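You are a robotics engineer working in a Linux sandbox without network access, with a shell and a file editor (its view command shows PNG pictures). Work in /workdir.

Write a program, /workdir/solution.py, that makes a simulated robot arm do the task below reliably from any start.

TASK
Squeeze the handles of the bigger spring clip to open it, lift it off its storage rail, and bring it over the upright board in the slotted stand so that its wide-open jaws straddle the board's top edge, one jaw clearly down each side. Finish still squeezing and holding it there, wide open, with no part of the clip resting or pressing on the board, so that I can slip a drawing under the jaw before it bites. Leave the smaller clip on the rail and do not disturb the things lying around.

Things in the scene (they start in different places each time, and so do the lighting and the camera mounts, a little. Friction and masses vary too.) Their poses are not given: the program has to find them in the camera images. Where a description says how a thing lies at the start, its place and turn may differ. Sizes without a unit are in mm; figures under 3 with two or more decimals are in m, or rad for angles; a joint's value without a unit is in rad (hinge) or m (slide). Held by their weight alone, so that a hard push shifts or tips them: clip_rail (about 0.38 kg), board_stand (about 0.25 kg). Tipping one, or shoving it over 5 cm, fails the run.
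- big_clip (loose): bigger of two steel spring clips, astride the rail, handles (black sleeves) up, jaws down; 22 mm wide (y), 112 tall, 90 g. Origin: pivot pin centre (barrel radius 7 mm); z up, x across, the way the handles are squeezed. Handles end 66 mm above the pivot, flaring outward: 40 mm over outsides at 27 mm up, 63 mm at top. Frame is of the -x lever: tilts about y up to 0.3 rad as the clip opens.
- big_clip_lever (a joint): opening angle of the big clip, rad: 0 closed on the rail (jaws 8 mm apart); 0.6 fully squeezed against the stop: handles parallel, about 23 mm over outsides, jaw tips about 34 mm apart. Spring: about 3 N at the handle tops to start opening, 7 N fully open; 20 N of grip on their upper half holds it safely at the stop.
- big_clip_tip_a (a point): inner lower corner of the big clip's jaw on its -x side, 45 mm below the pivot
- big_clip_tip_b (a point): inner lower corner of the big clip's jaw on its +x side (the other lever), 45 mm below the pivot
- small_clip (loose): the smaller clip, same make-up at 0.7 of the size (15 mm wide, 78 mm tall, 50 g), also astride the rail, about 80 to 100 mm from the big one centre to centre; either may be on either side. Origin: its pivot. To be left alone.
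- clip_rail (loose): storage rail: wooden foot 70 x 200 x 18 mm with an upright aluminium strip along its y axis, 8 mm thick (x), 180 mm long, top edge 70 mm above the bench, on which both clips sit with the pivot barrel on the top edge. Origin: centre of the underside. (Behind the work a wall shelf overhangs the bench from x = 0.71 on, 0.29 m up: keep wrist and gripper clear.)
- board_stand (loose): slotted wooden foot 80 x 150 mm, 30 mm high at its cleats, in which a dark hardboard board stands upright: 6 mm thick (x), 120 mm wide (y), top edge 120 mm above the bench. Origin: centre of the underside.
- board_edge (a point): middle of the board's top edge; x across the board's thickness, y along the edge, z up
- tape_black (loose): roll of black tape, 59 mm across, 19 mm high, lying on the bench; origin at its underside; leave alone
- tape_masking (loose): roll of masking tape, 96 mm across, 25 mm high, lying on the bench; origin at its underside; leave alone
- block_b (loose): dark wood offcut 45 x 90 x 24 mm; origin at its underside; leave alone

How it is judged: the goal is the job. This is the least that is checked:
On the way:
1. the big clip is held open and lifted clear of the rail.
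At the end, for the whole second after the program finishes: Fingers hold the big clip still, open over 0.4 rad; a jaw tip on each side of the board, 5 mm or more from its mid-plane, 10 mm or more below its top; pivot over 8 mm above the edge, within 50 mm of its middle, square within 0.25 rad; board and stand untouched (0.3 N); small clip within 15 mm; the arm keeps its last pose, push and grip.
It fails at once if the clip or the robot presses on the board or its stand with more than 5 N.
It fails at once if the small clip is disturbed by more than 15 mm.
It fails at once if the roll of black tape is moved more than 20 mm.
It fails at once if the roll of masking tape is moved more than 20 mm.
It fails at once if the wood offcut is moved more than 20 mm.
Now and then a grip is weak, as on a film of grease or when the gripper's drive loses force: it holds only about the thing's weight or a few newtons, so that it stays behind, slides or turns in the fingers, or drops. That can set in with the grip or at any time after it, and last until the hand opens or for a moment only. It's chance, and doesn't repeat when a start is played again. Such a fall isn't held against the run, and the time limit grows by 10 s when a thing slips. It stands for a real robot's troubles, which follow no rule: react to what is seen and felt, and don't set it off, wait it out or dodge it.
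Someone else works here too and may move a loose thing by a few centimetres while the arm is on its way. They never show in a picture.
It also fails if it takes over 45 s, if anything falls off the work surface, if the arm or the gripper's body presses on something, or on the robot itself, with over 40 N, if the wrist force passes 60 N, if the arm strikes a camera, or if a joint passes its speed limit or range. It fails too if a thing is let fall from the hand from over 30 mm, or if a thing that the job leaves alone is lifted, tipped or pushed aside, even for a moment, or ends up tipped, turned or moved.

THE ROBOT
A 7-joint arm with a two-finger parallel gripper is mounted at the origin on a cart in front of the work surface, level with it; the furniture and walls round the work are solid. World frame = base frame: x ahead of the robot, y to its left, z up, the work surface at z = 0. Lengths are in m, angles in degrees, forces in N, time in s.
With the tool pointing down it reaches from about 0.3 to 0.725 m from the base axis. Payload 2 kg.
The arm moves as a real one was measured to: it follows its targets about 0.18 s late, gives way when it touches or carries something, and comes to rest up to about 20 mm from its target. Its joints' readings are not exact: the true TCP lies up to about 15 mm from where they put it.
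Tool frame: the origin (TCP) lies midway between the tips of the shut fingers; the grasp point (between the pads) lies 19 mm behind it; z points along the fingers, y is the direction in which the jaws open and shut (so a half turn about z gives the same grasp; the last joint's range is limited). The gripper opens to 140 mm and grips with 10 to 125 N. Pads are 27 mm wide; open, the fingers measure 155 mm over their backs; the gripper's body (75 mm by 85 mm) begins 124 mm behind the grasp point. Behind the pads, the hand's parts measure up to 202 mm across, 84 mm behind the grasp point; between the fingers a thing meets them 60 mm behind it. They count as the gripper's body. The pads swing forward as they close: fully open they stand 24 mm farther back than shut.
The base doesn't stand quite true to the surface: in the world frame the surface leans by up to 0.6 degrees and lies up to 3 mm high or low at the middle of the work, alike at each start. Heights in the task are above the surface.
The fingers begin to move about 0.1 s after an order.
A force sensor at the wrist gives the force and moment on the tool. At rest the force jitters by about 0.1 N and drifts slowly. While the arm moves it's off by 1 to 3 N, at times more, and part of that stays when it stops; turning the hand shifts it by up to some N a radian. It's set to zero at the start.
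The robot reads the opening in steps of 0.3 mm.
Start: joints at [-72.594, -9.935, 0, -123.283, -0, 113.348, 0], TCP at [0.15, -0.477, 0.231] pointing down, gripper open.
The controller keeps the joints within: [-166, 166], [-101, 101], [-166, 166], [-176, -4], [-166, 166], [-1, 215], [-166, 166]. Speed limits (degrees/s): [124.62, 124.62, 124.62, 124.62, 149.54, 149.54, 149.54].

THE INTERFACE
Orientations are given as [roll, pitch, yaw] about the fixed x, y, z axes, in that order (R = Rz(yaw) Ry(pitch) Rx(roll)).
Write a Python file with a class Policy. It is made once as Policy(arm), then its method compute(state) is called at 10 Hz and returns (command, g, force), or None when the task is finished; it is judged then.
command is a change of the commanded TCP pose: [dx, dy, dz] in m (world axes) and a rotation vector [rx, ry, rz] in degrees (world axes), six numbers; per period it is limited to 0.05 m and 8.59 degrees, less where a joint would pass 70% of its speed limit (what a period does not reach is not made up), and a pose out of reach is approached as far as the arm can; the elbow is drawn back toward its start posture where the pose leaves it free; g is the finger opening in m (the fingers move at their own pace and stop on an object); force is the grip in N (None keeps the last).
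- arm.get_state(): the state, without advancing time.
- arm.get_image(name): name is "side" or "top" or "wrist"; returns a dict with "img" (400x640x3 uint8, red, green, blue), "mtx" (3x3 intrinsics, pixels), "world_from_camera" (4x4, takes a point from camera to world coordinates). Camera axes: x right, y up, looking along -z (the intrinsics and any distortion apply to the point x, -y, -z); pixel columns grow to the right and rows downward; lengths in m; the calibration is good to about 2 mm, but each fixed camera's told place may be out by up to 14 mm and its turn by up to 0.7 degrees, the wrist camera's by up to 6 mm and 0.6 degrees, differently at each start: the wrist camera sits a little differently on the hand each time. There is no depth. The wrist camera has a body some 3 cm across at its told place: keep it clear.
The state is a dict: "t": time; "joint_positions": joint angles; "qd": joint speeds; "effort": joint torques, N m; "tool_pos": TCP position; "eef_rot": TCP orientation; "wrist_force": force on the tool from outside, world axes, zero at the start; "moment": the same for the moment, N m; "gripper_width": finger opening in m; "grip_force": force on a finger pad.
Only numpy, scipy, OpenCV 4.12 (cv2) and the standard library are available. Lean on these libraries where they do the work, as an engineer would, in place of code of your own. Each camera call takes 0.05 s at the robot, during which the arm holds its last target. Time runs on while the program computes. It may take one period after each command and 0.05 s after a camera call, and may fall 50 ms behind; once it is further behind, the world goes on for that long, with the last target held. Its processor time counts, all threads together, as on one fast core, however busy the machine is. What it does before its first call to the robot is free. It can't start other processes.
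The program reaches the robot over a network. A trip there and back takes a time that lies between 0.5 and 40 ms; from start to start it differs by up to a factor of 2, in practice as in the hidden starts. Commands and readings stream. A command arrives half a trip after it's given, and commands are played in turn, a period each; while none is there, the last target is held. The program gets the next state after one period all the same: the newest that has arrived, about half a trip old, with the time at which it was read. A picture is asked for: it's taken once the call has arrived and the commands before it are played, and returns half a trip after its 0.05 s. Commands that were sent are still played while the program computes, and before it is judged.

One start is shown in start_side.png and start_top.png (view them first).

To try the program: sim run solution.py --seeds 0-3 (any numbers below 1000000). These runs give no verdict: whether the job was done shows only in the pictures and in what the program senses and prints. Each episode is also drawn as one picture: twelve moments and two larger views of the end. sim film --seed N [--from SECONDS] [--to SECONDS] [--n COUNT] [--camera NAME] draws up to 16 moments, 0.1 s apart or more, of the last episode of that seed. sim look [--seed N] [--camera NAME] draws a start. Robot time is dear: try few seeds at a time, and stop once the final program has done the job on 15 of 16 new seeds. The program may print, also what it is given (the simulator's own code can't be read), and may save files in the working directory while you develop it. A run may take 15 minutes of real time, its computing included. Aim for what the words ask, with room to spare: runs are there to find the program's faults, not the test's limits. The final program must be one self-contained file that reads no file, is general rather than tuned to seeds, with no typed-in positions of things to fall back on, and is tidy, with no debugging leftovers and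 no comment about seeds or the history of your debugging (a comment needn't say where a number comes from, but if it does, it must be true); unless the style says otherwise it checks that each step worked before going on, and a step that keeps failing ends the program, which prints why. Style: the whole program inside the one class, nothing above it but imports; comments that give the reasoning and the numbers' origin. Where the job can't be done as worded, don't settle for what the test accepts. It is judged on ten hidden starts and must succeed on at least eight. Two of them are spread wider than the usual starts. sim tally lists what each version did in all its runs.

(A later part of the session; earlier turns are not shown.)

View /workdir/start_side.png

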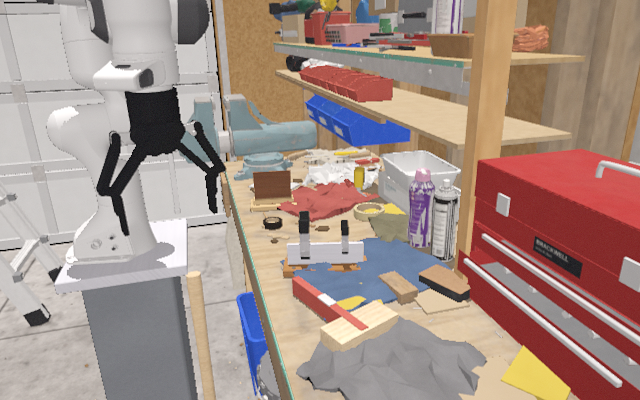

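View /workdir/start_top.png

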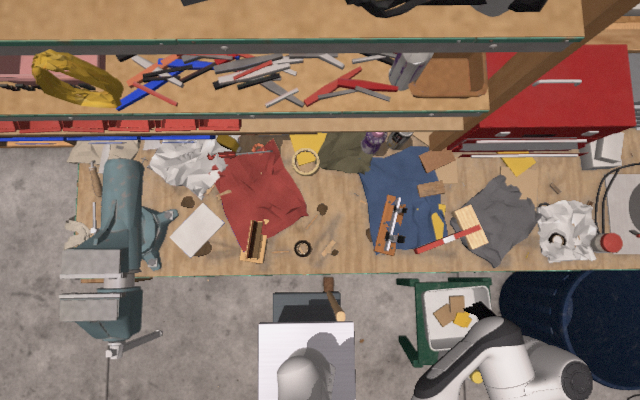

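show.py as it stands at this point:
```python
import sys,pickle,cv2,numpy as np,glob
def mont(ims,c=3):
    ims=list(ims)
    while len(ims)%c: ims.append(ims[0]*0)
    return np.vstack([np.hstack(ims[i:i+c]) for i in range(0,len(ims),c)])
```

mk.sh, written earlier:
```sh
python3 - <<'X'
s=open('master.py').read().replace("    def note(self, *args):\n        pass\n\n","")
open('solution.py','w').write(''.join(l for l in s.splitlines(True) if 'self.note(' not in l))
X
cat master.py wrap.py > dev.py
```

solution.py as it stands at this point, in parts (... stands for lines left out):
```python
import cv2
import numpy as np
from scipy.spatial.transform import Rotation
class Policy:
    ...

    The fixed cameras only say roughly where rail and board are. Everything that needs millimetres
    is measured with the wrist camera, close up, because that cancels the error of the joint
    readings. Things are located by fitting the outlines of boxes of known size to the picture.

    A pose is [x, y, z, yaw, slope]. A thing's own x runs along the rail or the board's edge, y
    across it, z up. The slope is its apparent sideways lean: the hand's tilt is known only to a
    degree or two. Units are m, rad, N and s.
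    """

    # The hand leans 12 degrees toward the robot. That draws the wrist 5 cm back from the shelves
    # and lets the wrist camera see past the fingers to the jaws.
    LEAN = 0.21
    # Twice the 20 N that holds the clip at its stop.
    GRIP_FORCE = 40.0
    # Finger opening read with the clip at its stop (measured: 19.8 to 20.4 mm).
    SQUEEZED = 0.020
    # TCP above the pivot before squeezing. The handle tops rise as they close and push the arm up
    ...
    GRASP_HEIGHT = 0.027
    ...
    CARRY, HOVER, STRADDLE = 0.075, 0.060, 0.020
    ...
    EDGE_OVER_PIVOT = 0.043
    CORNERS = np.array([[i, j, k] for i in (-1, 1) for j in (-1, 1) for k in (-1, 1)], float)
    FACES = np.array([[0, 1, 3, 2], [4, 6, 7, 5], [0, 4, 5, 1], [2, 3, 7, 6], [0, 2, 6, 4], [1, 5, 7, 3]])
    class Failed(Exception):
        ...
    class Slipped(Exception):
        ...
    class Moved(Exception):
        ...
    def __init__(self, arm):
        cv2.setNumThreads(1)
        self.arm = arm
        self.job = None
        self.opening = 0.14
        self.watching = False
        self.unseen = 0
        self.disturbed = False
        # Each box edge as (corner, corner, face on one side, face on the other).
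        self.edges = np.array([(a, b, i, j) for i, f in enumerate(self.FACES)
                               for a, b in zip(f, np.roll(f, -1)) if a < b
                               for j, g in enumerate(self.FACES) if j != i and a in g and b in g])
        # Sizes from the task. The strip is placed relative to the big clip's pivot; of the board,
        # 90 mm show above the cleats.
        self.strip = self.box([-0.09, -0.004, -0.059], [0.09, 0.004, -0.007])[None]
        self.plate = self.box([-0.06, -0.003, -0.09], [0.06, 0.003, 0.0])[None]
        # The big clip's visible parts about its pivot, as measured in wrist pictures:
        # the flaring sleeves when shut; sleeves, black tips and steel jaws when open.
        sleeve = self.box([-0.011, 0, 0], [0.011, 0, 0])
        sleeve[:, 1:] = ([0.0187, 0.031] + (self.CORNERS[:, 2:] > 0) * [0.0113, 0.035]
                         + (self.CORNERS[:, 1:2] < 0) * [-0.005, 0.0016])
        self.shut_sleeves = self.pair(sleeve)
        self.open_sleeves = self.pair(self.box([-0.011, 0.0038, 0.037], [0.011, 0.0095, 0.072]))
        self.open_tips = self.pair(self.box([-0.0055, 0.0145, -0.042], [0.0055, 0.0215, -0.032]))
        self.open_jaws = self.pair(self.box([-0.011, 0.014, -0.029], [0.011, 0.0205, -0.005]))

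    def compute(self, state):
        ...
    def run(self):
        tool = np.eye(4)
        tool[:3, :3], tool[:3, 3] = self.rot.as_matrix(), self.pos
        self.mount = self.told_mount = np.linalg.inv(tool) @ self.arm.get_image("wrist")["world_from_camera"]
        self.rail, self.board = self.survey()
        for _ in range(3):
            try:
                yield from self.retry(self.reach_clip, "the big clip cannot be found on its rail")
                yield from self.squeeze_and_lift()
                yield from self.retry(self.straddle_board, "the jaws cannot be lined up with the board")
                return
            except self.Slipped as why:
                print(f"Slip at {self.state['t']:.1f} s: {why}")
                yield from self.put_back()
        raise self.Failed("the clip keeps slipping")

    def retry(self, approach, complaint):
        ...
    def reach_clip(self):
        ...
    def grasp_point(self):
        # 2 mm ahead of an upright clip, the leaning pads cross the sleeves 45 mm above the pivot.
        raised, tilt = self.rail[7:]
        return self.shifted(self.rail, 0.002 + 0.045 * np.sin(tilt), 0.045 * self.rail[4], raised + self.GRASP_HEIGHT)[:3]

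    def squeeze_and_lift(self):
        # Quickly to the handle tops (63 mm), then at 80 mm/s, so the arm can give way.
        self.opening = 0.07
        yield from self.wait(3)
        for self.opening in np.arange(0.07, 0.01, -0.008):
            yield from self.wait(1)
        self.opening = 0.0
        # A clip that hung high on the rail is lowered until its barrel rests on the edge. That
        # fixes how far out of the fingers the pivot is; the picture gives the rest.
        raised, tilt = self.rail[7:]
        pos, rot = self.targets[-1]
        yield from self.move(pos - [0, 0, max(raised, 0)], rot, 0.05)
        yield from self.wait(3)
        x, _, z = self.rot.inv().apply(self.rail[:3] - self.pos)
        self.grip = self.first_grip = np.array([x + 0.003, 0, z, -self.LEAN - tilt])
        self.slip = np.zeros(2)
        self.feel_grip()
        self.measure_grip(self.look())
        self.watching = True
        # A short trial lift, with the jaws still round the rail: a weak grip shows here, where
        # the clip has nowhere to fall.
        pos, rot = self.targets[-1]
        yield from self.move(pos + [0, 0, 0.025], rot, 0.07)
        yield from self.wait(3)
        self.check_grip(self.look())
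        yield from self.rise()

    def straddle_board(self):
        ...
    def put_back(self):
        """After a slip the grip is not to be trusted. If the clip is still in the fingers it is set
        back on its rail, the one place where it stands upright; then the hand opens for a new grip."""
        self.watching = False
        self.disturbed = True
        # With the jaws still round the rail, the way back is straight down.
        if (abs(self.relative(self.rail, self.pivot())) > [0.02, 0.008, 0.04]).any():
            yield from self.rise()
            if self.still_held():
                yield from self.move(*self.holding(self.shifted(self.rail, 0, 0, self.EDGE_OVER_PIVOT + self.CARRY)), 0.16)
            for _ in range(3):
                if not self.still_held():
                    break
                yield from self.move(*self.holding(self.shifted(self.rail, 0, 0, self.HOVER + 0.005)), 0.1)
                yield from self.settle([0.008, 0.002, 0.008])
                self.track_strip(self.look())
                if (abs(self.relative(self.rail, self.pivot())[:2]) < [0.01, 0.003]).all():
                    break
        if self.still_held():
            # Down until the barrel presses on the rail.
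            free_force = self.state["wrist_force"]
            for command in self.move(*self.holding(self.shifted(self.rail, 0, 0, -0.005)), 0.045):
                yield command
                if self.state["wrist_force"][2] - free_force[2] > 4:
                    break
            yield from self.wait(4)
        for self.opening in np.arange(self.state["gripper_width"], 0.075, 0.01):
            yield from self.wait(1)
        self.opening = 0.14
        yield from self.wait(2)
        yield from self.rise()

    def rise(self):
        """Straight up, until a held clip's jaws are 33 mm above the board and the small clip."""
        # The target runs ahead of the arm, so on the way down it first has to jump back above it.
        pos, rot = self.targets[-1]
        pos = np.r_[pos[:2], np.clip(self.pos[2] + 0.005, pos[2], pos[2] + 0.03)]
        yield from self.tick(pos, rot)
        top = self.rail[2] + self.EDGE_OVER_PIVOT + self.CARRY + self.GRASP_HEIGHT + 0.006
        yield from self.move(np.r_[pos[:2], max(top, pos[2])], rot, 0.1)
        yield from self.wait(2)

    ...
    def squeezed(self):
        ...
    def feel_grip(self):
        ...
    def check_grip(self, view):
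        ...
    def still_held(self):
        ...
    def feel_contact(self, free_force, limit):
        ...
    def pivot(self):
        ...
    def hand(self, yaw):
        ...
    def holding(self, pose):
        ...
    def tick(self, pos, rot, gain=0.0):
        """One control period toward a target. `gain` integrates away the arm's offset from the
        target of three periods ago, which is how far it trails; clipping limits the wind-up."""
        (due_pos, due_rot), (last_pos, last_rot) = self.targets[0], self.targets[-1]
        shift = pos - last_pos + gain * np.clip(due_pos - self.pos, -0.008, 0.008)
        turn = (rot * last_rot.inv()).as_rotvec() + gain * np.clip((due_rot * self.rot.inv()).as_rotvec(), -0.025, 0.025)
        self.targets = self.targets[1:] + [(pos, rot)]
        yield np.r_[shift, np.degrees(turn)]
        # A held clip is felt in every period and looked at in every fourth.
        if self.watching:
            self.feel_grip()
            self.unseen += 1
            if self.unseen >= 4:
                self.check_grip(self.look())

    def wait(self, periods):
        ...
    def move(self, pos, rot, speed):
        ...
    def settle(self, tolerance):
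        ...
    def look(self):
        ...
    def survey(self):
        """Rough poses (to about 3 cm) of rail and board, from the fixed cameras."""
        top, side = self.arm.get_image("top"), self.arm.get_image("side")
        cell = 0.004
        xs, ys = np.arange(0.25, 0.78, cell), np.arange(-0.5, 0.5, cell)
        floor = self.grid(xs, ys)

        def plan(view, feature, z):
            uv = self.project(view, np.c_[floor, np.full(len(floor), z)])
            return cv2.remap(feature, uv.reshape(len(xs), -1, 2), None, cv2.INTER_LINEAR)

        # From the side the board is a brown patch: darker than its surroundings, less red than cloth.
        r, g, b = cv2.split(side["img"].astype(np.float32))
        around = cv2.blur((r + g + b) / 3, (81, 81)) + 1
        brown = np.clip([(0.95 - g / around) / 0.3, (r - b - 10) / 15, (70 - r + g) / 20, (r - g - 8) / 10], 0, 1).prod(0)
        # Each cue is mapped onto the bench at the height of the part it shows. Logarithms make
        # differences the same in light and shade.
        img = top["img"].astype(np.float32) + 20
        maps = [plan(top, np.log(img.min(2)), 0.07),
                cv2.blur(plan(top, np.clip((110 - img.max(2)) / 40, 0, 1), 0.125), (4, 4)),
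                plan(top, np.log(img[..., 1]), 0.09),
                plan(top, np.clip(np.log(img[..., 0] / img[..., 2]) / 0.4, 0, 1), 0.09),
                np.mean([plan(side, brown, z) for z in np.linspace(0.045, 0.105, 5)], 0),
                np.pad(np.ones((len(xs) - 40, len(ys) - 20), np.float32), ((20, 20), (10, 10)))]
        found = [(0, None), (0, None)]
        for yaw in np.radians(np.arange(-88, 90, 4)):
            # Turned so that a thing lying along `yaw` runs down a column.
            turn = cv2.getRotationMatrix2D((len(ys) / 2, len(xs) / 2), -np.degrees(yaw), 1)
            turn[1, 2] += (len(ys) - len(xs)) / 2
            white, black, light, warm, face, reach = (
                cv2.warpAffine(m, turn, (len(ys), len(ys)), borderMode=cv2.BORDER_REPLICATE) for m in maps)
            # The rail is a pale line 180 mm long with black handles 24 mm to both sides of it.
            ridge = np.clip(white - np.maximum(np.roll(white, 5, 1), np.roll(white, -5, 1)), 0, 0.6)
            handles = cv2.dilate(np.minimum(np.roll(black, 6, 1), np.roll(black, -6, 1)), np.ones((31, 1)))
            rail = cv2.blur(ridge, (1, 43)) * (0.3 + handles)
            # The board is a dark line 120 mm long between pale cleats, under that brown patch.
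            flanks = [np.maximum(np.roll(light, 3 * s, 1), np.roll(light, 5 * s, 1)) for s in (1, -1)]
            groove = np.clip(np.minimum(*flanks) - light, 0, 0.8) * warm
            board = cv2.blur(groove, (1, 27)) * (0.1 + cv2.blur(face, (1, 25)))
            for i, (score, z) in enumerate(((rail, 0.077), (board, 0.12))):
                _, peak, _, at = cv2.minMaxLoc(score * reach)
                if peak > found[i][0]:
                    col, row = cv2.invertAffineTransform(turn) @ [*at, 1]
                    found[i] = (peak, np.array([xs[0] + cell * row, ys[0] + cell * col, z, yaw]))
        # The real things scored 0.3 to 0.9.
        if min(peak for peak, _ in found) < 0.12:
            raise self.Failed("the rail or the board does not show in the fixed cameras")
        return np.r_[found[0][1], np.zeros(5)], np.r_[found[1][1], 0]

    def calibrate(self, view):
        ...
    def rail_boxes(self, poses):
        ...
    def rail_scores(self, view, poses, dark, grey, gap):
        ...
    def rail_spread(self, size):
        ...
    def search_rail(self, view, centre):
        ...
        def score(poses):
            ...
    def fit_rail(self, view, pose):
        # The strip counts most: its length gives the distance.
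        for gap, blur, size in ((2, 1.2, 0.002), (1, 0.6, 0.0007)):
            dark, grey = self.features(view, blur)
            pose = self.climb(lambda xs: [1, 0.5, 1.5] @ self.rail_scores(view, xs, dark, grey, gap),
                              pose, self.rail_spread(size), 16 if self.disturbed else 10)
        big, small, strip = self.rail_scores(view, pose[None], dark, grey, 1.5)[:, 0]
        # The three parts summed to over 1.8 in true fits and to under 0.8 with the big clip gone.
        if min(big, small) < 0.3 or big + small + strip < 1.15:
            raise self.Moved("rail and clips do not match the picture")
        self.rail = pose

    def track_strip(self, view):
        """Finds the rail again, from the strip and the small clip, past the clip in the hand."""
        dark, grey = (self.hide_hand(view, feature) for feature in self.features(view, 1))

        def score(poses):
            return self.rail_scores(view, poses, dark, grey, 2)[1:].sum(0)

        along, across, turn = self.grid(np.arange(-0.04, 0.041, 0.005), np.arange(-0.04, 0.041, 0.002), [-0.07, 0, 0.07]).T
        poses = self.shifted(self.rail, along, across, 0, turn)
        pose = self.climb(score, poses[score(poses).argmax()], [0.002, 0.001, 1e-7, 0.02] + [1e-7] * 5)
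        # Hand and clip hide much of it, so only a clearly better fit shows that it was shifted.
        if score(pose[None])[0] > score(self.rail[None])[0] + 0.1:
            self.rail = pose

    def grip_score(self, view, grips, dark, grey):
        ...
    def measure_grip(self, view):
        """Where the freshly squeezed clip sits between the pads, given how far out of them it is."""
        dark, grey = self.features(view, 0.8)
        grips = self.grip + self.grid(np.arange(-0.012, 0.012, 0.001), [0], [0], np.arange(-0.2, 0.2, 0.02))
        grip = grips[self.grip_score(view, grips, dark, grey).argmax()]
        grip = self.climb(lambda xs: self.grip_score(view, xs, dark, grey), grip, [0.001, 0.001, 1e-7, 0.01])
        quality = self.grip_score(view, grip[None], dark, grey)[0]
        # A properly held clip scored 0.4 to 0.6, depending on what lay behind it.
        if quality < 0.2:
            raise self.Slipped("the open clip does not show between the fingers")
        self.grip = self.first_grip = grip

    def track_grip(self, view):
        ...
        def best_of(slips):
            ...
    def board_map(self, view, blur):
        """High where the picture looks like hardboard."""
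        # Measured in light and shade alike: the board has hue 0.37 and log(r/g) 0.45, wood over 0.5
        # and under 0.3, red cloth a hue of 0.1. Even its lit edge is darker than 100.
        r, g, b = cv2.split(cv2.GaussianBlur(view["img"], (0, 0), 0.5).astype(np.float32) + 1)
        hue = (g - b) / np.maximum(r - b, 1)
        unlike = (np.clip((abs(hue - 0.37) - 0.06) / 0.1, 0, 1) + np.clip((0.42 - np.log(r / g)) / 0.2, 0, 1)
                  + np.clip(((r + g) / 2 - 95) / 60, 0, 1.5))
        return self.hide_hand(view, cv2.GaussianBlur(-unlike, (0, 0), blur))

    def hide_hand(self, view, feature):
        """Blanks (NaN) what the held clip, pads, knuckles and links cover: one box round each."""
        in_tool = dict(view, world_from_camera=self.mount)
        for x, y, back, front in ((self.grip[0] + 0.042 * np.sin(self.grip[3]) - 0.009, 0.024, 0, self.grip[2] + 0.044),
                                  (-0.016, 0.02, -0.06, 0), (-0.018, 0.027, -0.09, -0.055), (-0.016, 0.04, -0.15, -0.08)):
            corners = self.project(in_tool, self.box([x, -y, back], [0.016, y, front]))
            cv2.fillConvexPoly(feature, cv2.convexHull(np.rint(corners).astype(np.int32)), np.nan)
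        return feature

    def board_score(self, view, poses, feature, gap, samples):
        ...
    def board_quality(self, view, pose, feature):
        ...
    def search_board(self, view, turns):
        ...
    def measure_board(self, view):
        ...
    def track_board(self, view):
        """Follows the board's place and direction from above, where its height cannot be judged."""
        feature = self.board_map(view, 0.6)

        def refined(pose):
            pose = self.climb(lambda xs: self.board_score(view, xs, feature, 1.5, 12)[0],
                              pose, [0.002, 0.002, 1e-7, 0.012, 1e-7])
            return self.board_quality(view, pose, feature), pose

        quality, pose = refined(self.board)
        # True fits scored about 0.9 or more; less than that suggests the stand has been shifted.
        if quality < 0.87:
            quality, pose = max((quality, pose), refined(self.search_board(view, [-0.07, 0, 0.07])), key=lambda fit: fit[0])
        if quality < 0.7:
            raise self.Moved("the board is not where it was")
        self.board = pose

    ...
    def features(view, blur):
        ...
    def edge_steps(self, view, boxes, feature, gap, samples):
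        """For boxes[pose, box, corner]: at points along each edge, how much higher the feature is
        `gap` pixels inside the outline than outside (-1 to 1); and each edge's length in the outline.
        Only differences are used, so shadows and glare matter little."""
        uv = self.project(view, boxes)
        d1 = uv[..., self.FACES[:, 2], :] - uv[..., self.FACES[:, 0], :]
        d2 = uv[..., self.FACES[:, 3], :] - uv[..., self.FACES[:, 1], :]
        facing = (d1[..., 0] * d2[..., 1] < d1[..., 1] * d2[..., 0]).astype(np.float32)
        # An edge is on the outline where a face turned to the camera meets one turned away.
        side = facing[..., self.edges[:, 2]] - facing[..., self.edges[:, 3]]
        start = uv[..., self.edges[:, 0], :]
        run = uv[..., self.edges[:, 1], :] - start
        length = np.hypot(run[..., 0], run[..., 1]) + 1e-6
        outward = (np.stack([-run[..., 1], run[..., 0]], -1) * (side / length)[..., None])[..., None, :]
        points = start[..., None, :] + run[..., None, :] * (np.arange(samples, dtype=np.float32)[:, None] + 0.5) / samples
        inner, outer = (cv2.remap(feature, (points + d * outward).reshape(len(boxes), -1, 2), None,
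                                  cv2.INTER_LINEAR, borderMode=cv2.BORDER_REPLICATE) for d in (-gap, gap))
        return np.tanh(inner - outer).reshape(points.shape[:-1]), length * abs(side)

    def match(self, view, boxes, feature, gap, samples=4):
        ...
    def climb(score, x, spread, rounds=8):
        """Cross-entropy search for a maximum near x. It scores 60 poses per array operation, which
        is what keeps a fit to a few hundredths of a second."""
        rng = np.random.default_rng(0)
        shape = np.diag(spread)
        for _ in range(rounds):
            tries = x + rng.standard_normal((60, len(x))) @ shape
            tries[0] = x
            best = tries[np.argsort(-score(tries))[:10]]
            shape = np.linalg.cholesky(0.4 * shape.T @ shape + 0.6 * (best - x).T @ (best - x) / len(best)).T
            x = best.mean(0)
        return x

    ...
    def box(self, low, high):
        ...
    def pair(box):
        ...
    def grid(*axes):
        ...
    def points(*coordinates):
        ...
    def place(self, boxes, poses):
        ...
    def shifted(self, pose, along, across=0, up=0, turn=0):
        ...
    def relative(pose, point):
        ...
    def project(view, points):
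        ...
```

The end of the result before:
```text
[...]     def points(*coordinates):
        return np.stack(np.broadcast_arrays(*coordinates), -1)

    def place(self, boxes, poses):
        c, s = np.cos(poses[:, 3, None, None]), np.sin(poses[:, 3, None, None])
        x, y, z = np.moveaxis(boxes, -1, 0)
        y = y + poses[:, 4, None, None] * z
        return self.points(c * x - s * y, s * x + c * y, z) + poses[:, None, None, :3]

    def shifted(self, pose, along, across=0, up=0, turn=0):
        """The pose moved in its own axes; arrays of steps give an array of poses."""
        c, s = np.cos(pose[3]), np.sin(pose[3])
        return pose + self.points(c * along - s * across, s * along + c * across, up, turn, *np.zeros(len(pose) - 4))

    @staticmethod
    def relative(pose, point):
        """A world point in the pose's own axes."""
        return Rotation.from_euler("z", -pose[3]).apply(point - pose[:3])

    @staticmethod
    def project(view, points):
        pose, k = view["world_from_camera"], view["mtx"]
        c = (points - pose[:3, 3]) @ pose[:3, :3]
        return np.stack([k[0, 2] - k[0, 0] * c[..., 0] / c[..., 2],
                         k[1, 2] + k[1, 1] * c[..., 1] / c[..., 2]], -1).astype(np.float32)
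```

```bash
cd /workdir; python3 - <<'E'
s=open('master.py').read()
def rep(a,b):
    global s
    assert a in s,a
    s=s.replace(a,b)
rep('''    degree or two. Units are m, rad, N and s.
''','''    degree or two. Units are m, rad, N and s.

    A clip that slips is put back on its rail and gripped again. One that has fallen on the bench
    is left there and reported: from above it cannot be gripped so as to hang upright.
''')
rep('''        self.watching = False
        self.unseen = 0
        self.disturbed = False
''','''        self.watching = False  # the clip is held, and checked in every period
        self.unseen = 0  # periods since the held clip was last looked at
        self.slip = np.zeros(2)  # its slide and turn in the fingers
        self.disturbed = False  # it has slipped, and may no longer sit straight on the rail
''')
rep('''                yield from self.retry(self.reach_clip, "the big clip cannot be found on its rail")''','''                yield from self.retry(self.reach_clip, "the big clip cannot be found on its rail"
                                      + ("; it may have fallen" if self.disturbed else ""))''')
rep('''        self.slip = np.zeros(2)
        self.feel_grip()''','''        self.feel_grip()''')
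rep('''        self.opening = 0.14
        yield from self.wait(2)''','''        self.opening, self.slip = 0.14, np.zeros(2)
        yield from self.wait(2)''')
rep("self.CARRY + self.GRASP_HEIGHT + 0.006\n","self.CARRY + self.GRASP_HEIGHT + 0.006 + self.slip[0]\n")
rep('''        return self.shifted(self.rail, 0.002 + 0.045 * np.sin(tilt), 0.045 * self.rail[4], raised + self.GRASP_HEIGHT)[:3]''','''        along, across = 0.002 + 0.045 * np.sin(tilt), 0.045 * self.rail[4]
        return self.shifted(self.rail, along, across, raised + self.GRASP_HEIGHT)[:3]''')
rep('''                yield from self.move(*self.holding(self.shifted(self.rail, 0, 0, self.EDGE_OVER_PIVOT + self.CARRY)), 0.16)''','''                over_rail = self.shifted(self.rail, 0, 0, self.EDGE_OVER_PIVOT + self.CARRY)
                yield from self.move(*self.holding(over_rail), 0.16)''')
rep('''        turn = (rot * last_rot.inv()).as_rotvec() + gain * np.clip((due_rot * self.rot.inv()).as_rotvec(), -0.025, 0.025)''','''        turn = (rot * last_rot.inv()).as_rotvec()
        turn += gain * np.clip((due_rot * self.rot.inv()).as_rotvec(), -0.025, 0.025)''')
rep('''        along, across, turn = self.grid(np.arange(-0.04, 0.041, 0.005), np.arange(-0.04, 0.041, 0.002), [-0.07, 0, 0.07]).T''','''        along, across, turn = self.grid(np.arange(-0.04, 0.041, 0.005), np.arange(-0.04, 0.041, 0.002),
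                                        [-0.07, 0, 0.07]).T''')
rep('''            quality, pose = max((quality, pose), refined(self.search_board(view, [-0.07, 0, 0.07])), key=lambda fit: fit[0])''','''            elsewhere = refined(self.search_board(view, [-0.07, 0, 0.07]))
            if elsewhere[0] > quality:
                quality, pose = elsewhere''')
rep('''        points = start[..., None, :] + run[..., None, :] * (np.arange(samples, dtype=np.float32)[:, None] + 0.5) / samples''','''        fractions = (np.arange(samples, dtype=np.float32)[:, None] + 0.5) / samples
        points = start[..., None, :] + run[..., None, :] * fractions''')
rep('''        for x, y, back, front in ((self.grip[0] + 0.042 * np.sin(self.grip[3]) - 0.009, 0.024, 0, self.grip[2] + 0.044),
                                  (-0.016, 0.02, -0.06, 0), (-0.018, 0.027, -0.09, -0.055), (-0.016, 0.04, -0.15, -0.08)):''','''        clip = (self.grip[0] + 0.042 * np.sin(self.grip[3]) - 0.009, 0.024, 0, self.grip[2] + 0.044)
        hand = [(-0.016, 0.02, -0.06, 0), (-0.018, 0.027, -0.09, -0.055), (-0.016, 0.04, -0.15, -0.08)]
        for x, y, back, front in [clip] + hand:''')
rep('''        brown = np.clip([(0.95 - g / around) / 0.3, (r - b - 10) / 15, (70 - r + g) / 20, (r - g - 8) / 10], 0, 1).prod(0)''','''        tests = [(0.95 - g / around) / 0.3, (r - b - 10) / 15, (70 - r + g) / 20, (r - g - 8) / 10]
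        brown = np.clip(tests, 0, 1).prod(0)''')
rep("A properly held clip scored 0.4 to 0.6, depending on what lay behind it.","A properly held clip scores about 0.4 to 0.6, depending on what lies behind it.")
rep('''the board has hue 0.37 and log(r/g) 0.45, wood over 0.5
        # and under 0.3, red cloth a hue of 0.1. Even its lit edge is darker than 100.''','''the board has a hue near 0.37 and log(r/g) near 0.45,
        # wood about 0.55 and 0.2, red cloth 0.1 and 0.85. Even its lit edge is only about 95 bright.''')
rep("True fits scored about 0.9 or more;","True fits score about 0.9 or more;")
rep("The three parts summed to over 1.8 in true fits and to under 0.8","The three parts sum to about 1.8 or more in true fits, and to under 0.8")
rep("The real things scored 0.3 to 0.9.","The real things score about 0.3 to 0.9.")
rep('''        """Cross-entropy search for a maximum near x. It scores 60 poses per array operation, which
        is what keeps a fit to a few hundredths of a second."""''','''        """Cross-entropy search for a maximum near x. It scores 60 poses per array operation, which
        is what keeps a fit to a few hundredths of a second. A tiny spread holds a term fixed."""''')
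open('master.py','w').write(s)
E
sh mk.sh; awk 'length>120' solution.py; grep -n "note" solution.py; mv d/r_* old/; sim run solution.py --seeds 200-207 | tee f1.txt | grep -v drawn
```

```text
seed 200: ran (18.38 s, 0.51 s of it while the program computed)
  peaks (forces smoothed over 0.04 s; joint_speed as a share of its limit): {'wrist_N': 7.22, 'joint_speed': 0.3}
  printed:
    Holding the open clip: pivot 23 mm above the board's edge, +0 mm across it, -0 mm from its middle
seed 201: ran (18.07 s, 0.41 s of it while the program computed)
  peaks (forces smoothed over 0.04 s; joint_speed as a share of its limit): {'wrist_N': 7.91, 'joint_speed': 0.4}
  printed:
    Holding the open clip: pivot 20 mm above the board's edge, -1 mm across it, +3 mm from its middle
seed 202: ran (19.99 s, 0.28 s of it while the program computed)
  peaks (forces smoothed over 0.04 s; joint_speed as a share of its limit): {'wrist_N': 6.09, 'joint_speed': 0.36}
  printed:
    Holding the open clip: pivot 19 mm above the board's edge, -2 mm across it, +1 mm from its middle
seed 203: ran (20.52 s, 0.31 s of it while the program computed)
  peaks (forces smoothed over 0.04 s; joint_speed as a share of its limit): {'wrist_N': 6.42, 'joint_speed': 0.38}; upsets: ['board_stand was moved 23 mm at 17.3 s']
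  printed:
    Holding the open clip: pivot 21 mm above the board's edge, -0 mm across it, +2 mm from its middle
seed 204: ran (19.51 s, 0.32 s of it while the program computed)
  peaks (forces smoothed over 0.04 s; joint_speed as a share of its limit): {'wrist_N': 7.25, 'joint_speed': 0.36}
  printed:
    Holding the open clip: pivot 23 mm above the board's edge, +0 mm across it, -0 mm from its middle
seed 205: ran (21.98 s, 0.37 s of it while the program computed)
  peaks (forces smoothed over 0.04 s; joint_speed as a share of its limit): {'wrist_N': 7.99, 'joint_speed': 0.33}; upsets: ['board_stand was moved 21 mm at 13.6 s']
  printed:
    Looking again at 14.4 s: the board is not between the jaws
    Holding the open clip: pivot 22 mm above the board's edge, +0 mm across it, -1 mm from its middle
seed 206: ran (18.99 s, 0.33 s of it while the program computed)
  peaks (forces smoothed over 0.04 s; joint_speed as a share of its limit): {'wrist_N': 7.26, 'joint_speed': 0.44}; upsets: ['board_stand was moved 22 mm at 15.7 s']
  printed:
    Holding the open clip: pivot 20 mm above the board's edge, +1 mm across it, +3 mm from its middle
seed 207: ran (19.13 s, 0.38 s of it while the program computed)
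  peaks (forces smoothed over 0.04 s; joint_speed as a share of its limit): {'wrist_N': 6.25, 'joint_speed': 0.39}; upsets: ['board_stand was moved 16 mm at 1.6 s']
  printed:
    Holding the open clip: pivot 23 mm above the board's edge, -0 mm across it, +0 mm from its middle
8 run
```

```bash
cd /workdir; sim run solution.py --seeds 208-215 | tee f2.txt | grep -v drawn; sim film --seed 205 --from 13.2 --to 15.2 --n 12 --camera wrist
```

```text
seed 208: ran (19.09 s, 0.42 s of it while the program computed)
  peaks (forces smoothed over 0.04 s; joint_speed as a share of its limit): {'wrist_N': 6.71, 'joint_speed': 0.43}
  printed:
    Holding the open clip: pivot 22 mm above the board's edge, -1 mm across it, +0 mm from its middle
seed 209: ran (18.75 s, 0.52 s of it while the program computed)
  peaks (forces smoothed over 0.04 s; joint_speed as a share of its limit): {'wrist_N': 6.14, 'joint_speed': 0.26}
  printed:
    Holding the open clip: pivot 19 mm above the board's edge, +1 mm across it, +2 mm from its middle
seed 210: ran (20.19 s, 0.42 s of it while the program computed)
  peaks (forces smoothed over 0.04 s; joint_speed as a share of its limit): {'wrist_N': 6.09, 'joint_speed': 0.2}; upsets: ['board_stand was moved 23 mm at 13.8 s']
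  printed:
    Holding the open clip: pivot 21 mm above the board's edge, -1 mm across it, -3 mm from its middle
seed 211: ran (16.74 s, 0.5 s of it while the program computed)
  peaks (forces smoothed over 0.04 s; joint_speed as a share of its limit): {'wrist_N': 6.71, 'joint_speed': 0.37}; upsets: ['board_stand was moved 22 mm at 4.7 s']
  printed:
    Holding the open clip: pivot 22 mm above the board's edge, -0 mm across it, +3 mm from its middle
seed 212: ran (17.74 s, 0.28 s of it while the program computed)
  peaks (forces smoothed over 0.04 s; joint_speed as a share of its limit): {'wrist_N': 6.91, 'joint_speed': 0.26}
  printed:
    Holding the open clip: pivot 23 mm above the board's edge, -0 mm across it, -0 mm from its middle
seed 213: ran (18.02 s, 0.2 s of it while the program computed)
  peaks (forces smoothed over 0.04 s; joint_speed as a share of its limit): {'wrist_N': 6.91, 'joint_speed': 0.35}
  printed:
    Holding the open clip: pivot 21 mm above the board's edge, +1 mm across it, +3 mm from its middle
seed 214: ran (19.68 s, 0.33 s of it while the program computed)
  peaks (forces smoothed over 0.04 s; joint_speed as a share of its limit): {'wrist_N': 6.72, 'joint_speed': 0.37}; upsets: ['board_stand was moved 24 mm at 13.0 s']
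  printed:
    Holding the open clip: pivot 22 mm above the board's edge, +0 mm across it, +0 mm from its middle
seed 215: ran (17.39 s, 0.31 s of it while the program computed)
  peaks (forces smoothed over 0.04 s; joint_speed as a share of its limit): {'wrist_N': 8.61, 'joint_speed': 0.33}; upsets: ['board_stand was moved 25 mm at 5.4 s']
  printed:
    Holding the open clip: pivot 22 mm above the board's edge, -1 mm across it, -1 mm from its middle
8 run
picture: /workdir/pics/part_1_205.png
```

```bash
cd /workdir; python3 - <<'E'
from show import *
import re,subprocess
t=open('f1.txt').read()+open('f2.txt').read();O=[]
for s in range(200,216):
    T=float(re.search(rf'seed {s}: ran \(([\d.]+)',t).group(1));f=cv2.imread(re.search(rf'seed {s} drawn, picture: (\S+)',t).group(1))
    p=subprocess.run(f'sim film --seed {s} --from {T-0.15} --to {T} --n 1 --camera side',shell=True,capture_output=True,text=True).stdout.split()[-1]
    im=cv2.imread(p)
    if s==200: print(im.shape,f.shape);cv2.imwrite('m2.png',im)
    O.append((s,im,f[675+160:675+280,260:380]))
pickle.dump(O,open('ends.pkl','wb'))
E
```

View /workdir/m2.png

View /workdir/pics/part_1_205.png

```text
(450, 1200, 3) (1125, 1200, 3)
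```

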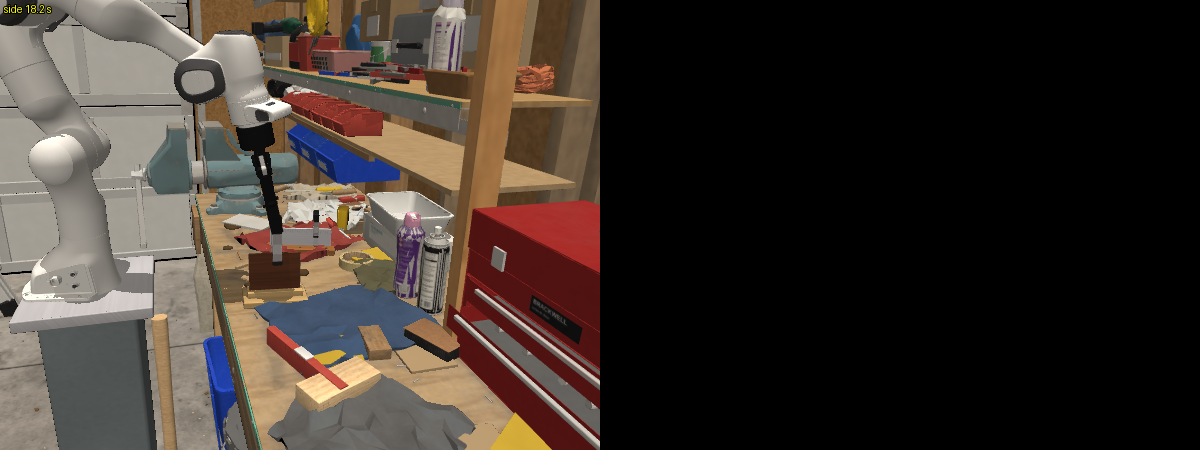

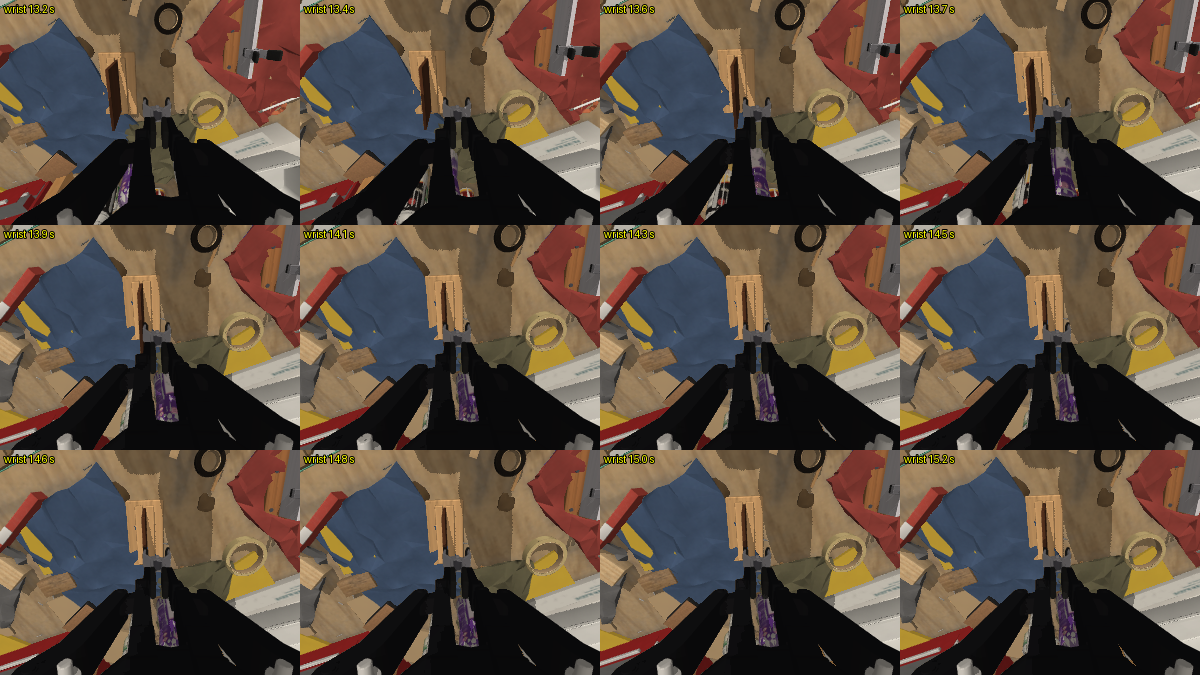

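```bash
cd /workdir; python3 - <<'E'
from show import *
O=[]
for s,im,w in pickle.load(open('ends.pkl','rb')):
    a=cv2.resize(im[185:325,210:370],(274,240),interpolation=cv2.INTER_CUBIC);cv2.putText(a,str(s),(3,16),0,.6,(0,255,0),2)
    O.append(cv2.convertScaleAbs(np.hstack([a,cv2.resize(w[:,10:],(220,240),interpolation=cv2.INTER_CUBIC)]),alpha=1.3))
cv2.imwrite('m1.png',mont(O,4))
E
sim tally | tail -30
```

View /workdir/m1.png

```text
versions 1-2: 2 runs
version 3, probe2.py: 46 runs, on seeds 1-16,100-129; peak wrist force 0 N, highest fall 0 mm, largest shift of a thing to be left alone 0 mm
version 4, dev.py: 2 runs, on seeds 0-1; peak wrist force 7 N, highest fall 0 mm, largest shift of a thing to be left alone 0 mm
version 5, dev.py: 4 runs, on seeds 2-5; peak wrist force 18 N, highest fall 0 mm, largest shift of a thing to be left alone 0 mm
version 6, dev.py: 4 runs, on seeds 2-5; peak wrist force 7 N, highest fall 0 mm, largest shift of a thing to be left alone 0 mm
version 7, dev.py: 8 runs, on seeds 6-13; peak wrist force 7 N, highest fall 0 mm, largest shift of a thing to be left alone 0 mm
version 8, dev.py: 4 runs, on seeds 2,8-9,14; peak wrist force 8 N, highest fall 0 mm, largest shift of a thing to be left alone 0 mm
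version 9, dev1.py: 1 runs, on seeds 14; peak wrist force 7 N, highest fall 0 mm, largest shift of a thing to be left alone 0 mm
version 10, dev2.py: 1 runs, on seeds 15; peak wrist force 6 N, highest fall 35 mm, largest shift of a thing to be left alone 1 mm
version 11, dev3.py: 1 runs, on seeds 16; peak wrist force 7 N, highest fall 0 mm, largest shift of a thing to be left alone 0 mm
version 12, dev.py: 5 runs, on seeds 110-111,117-118,126; peak wrist force 8 N, highest fall 0 mm, largest shift of a thing to be left alone 0 mm
version 13, dev2.py: 1 runs, on seeds 126; peak wrist force 6 N, highest fall 0 mm, largest shift of a thing to be left alone 0 mm
version 14, solution.py as it stands: 16 runs, on seeds 200-215; peak wrist force 9 N, highest fall 0 mm, largest shift of a thing to be left alone 0 mm
```

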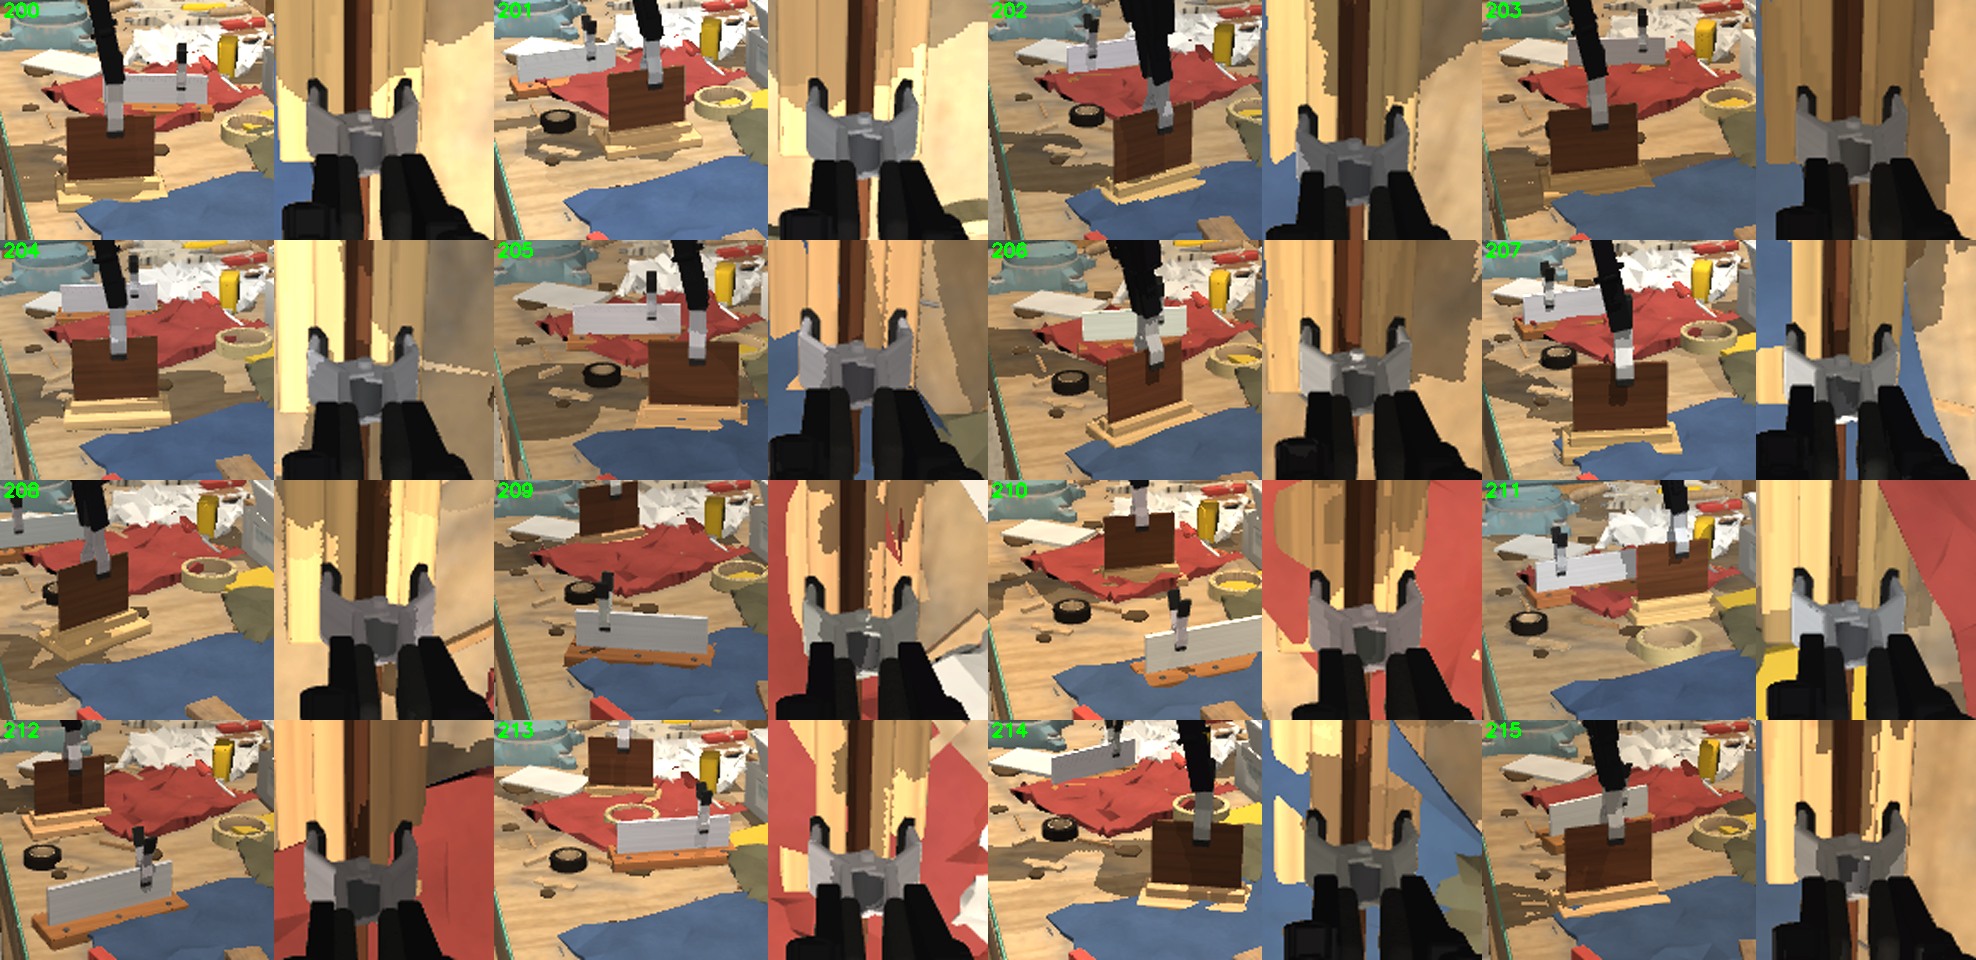

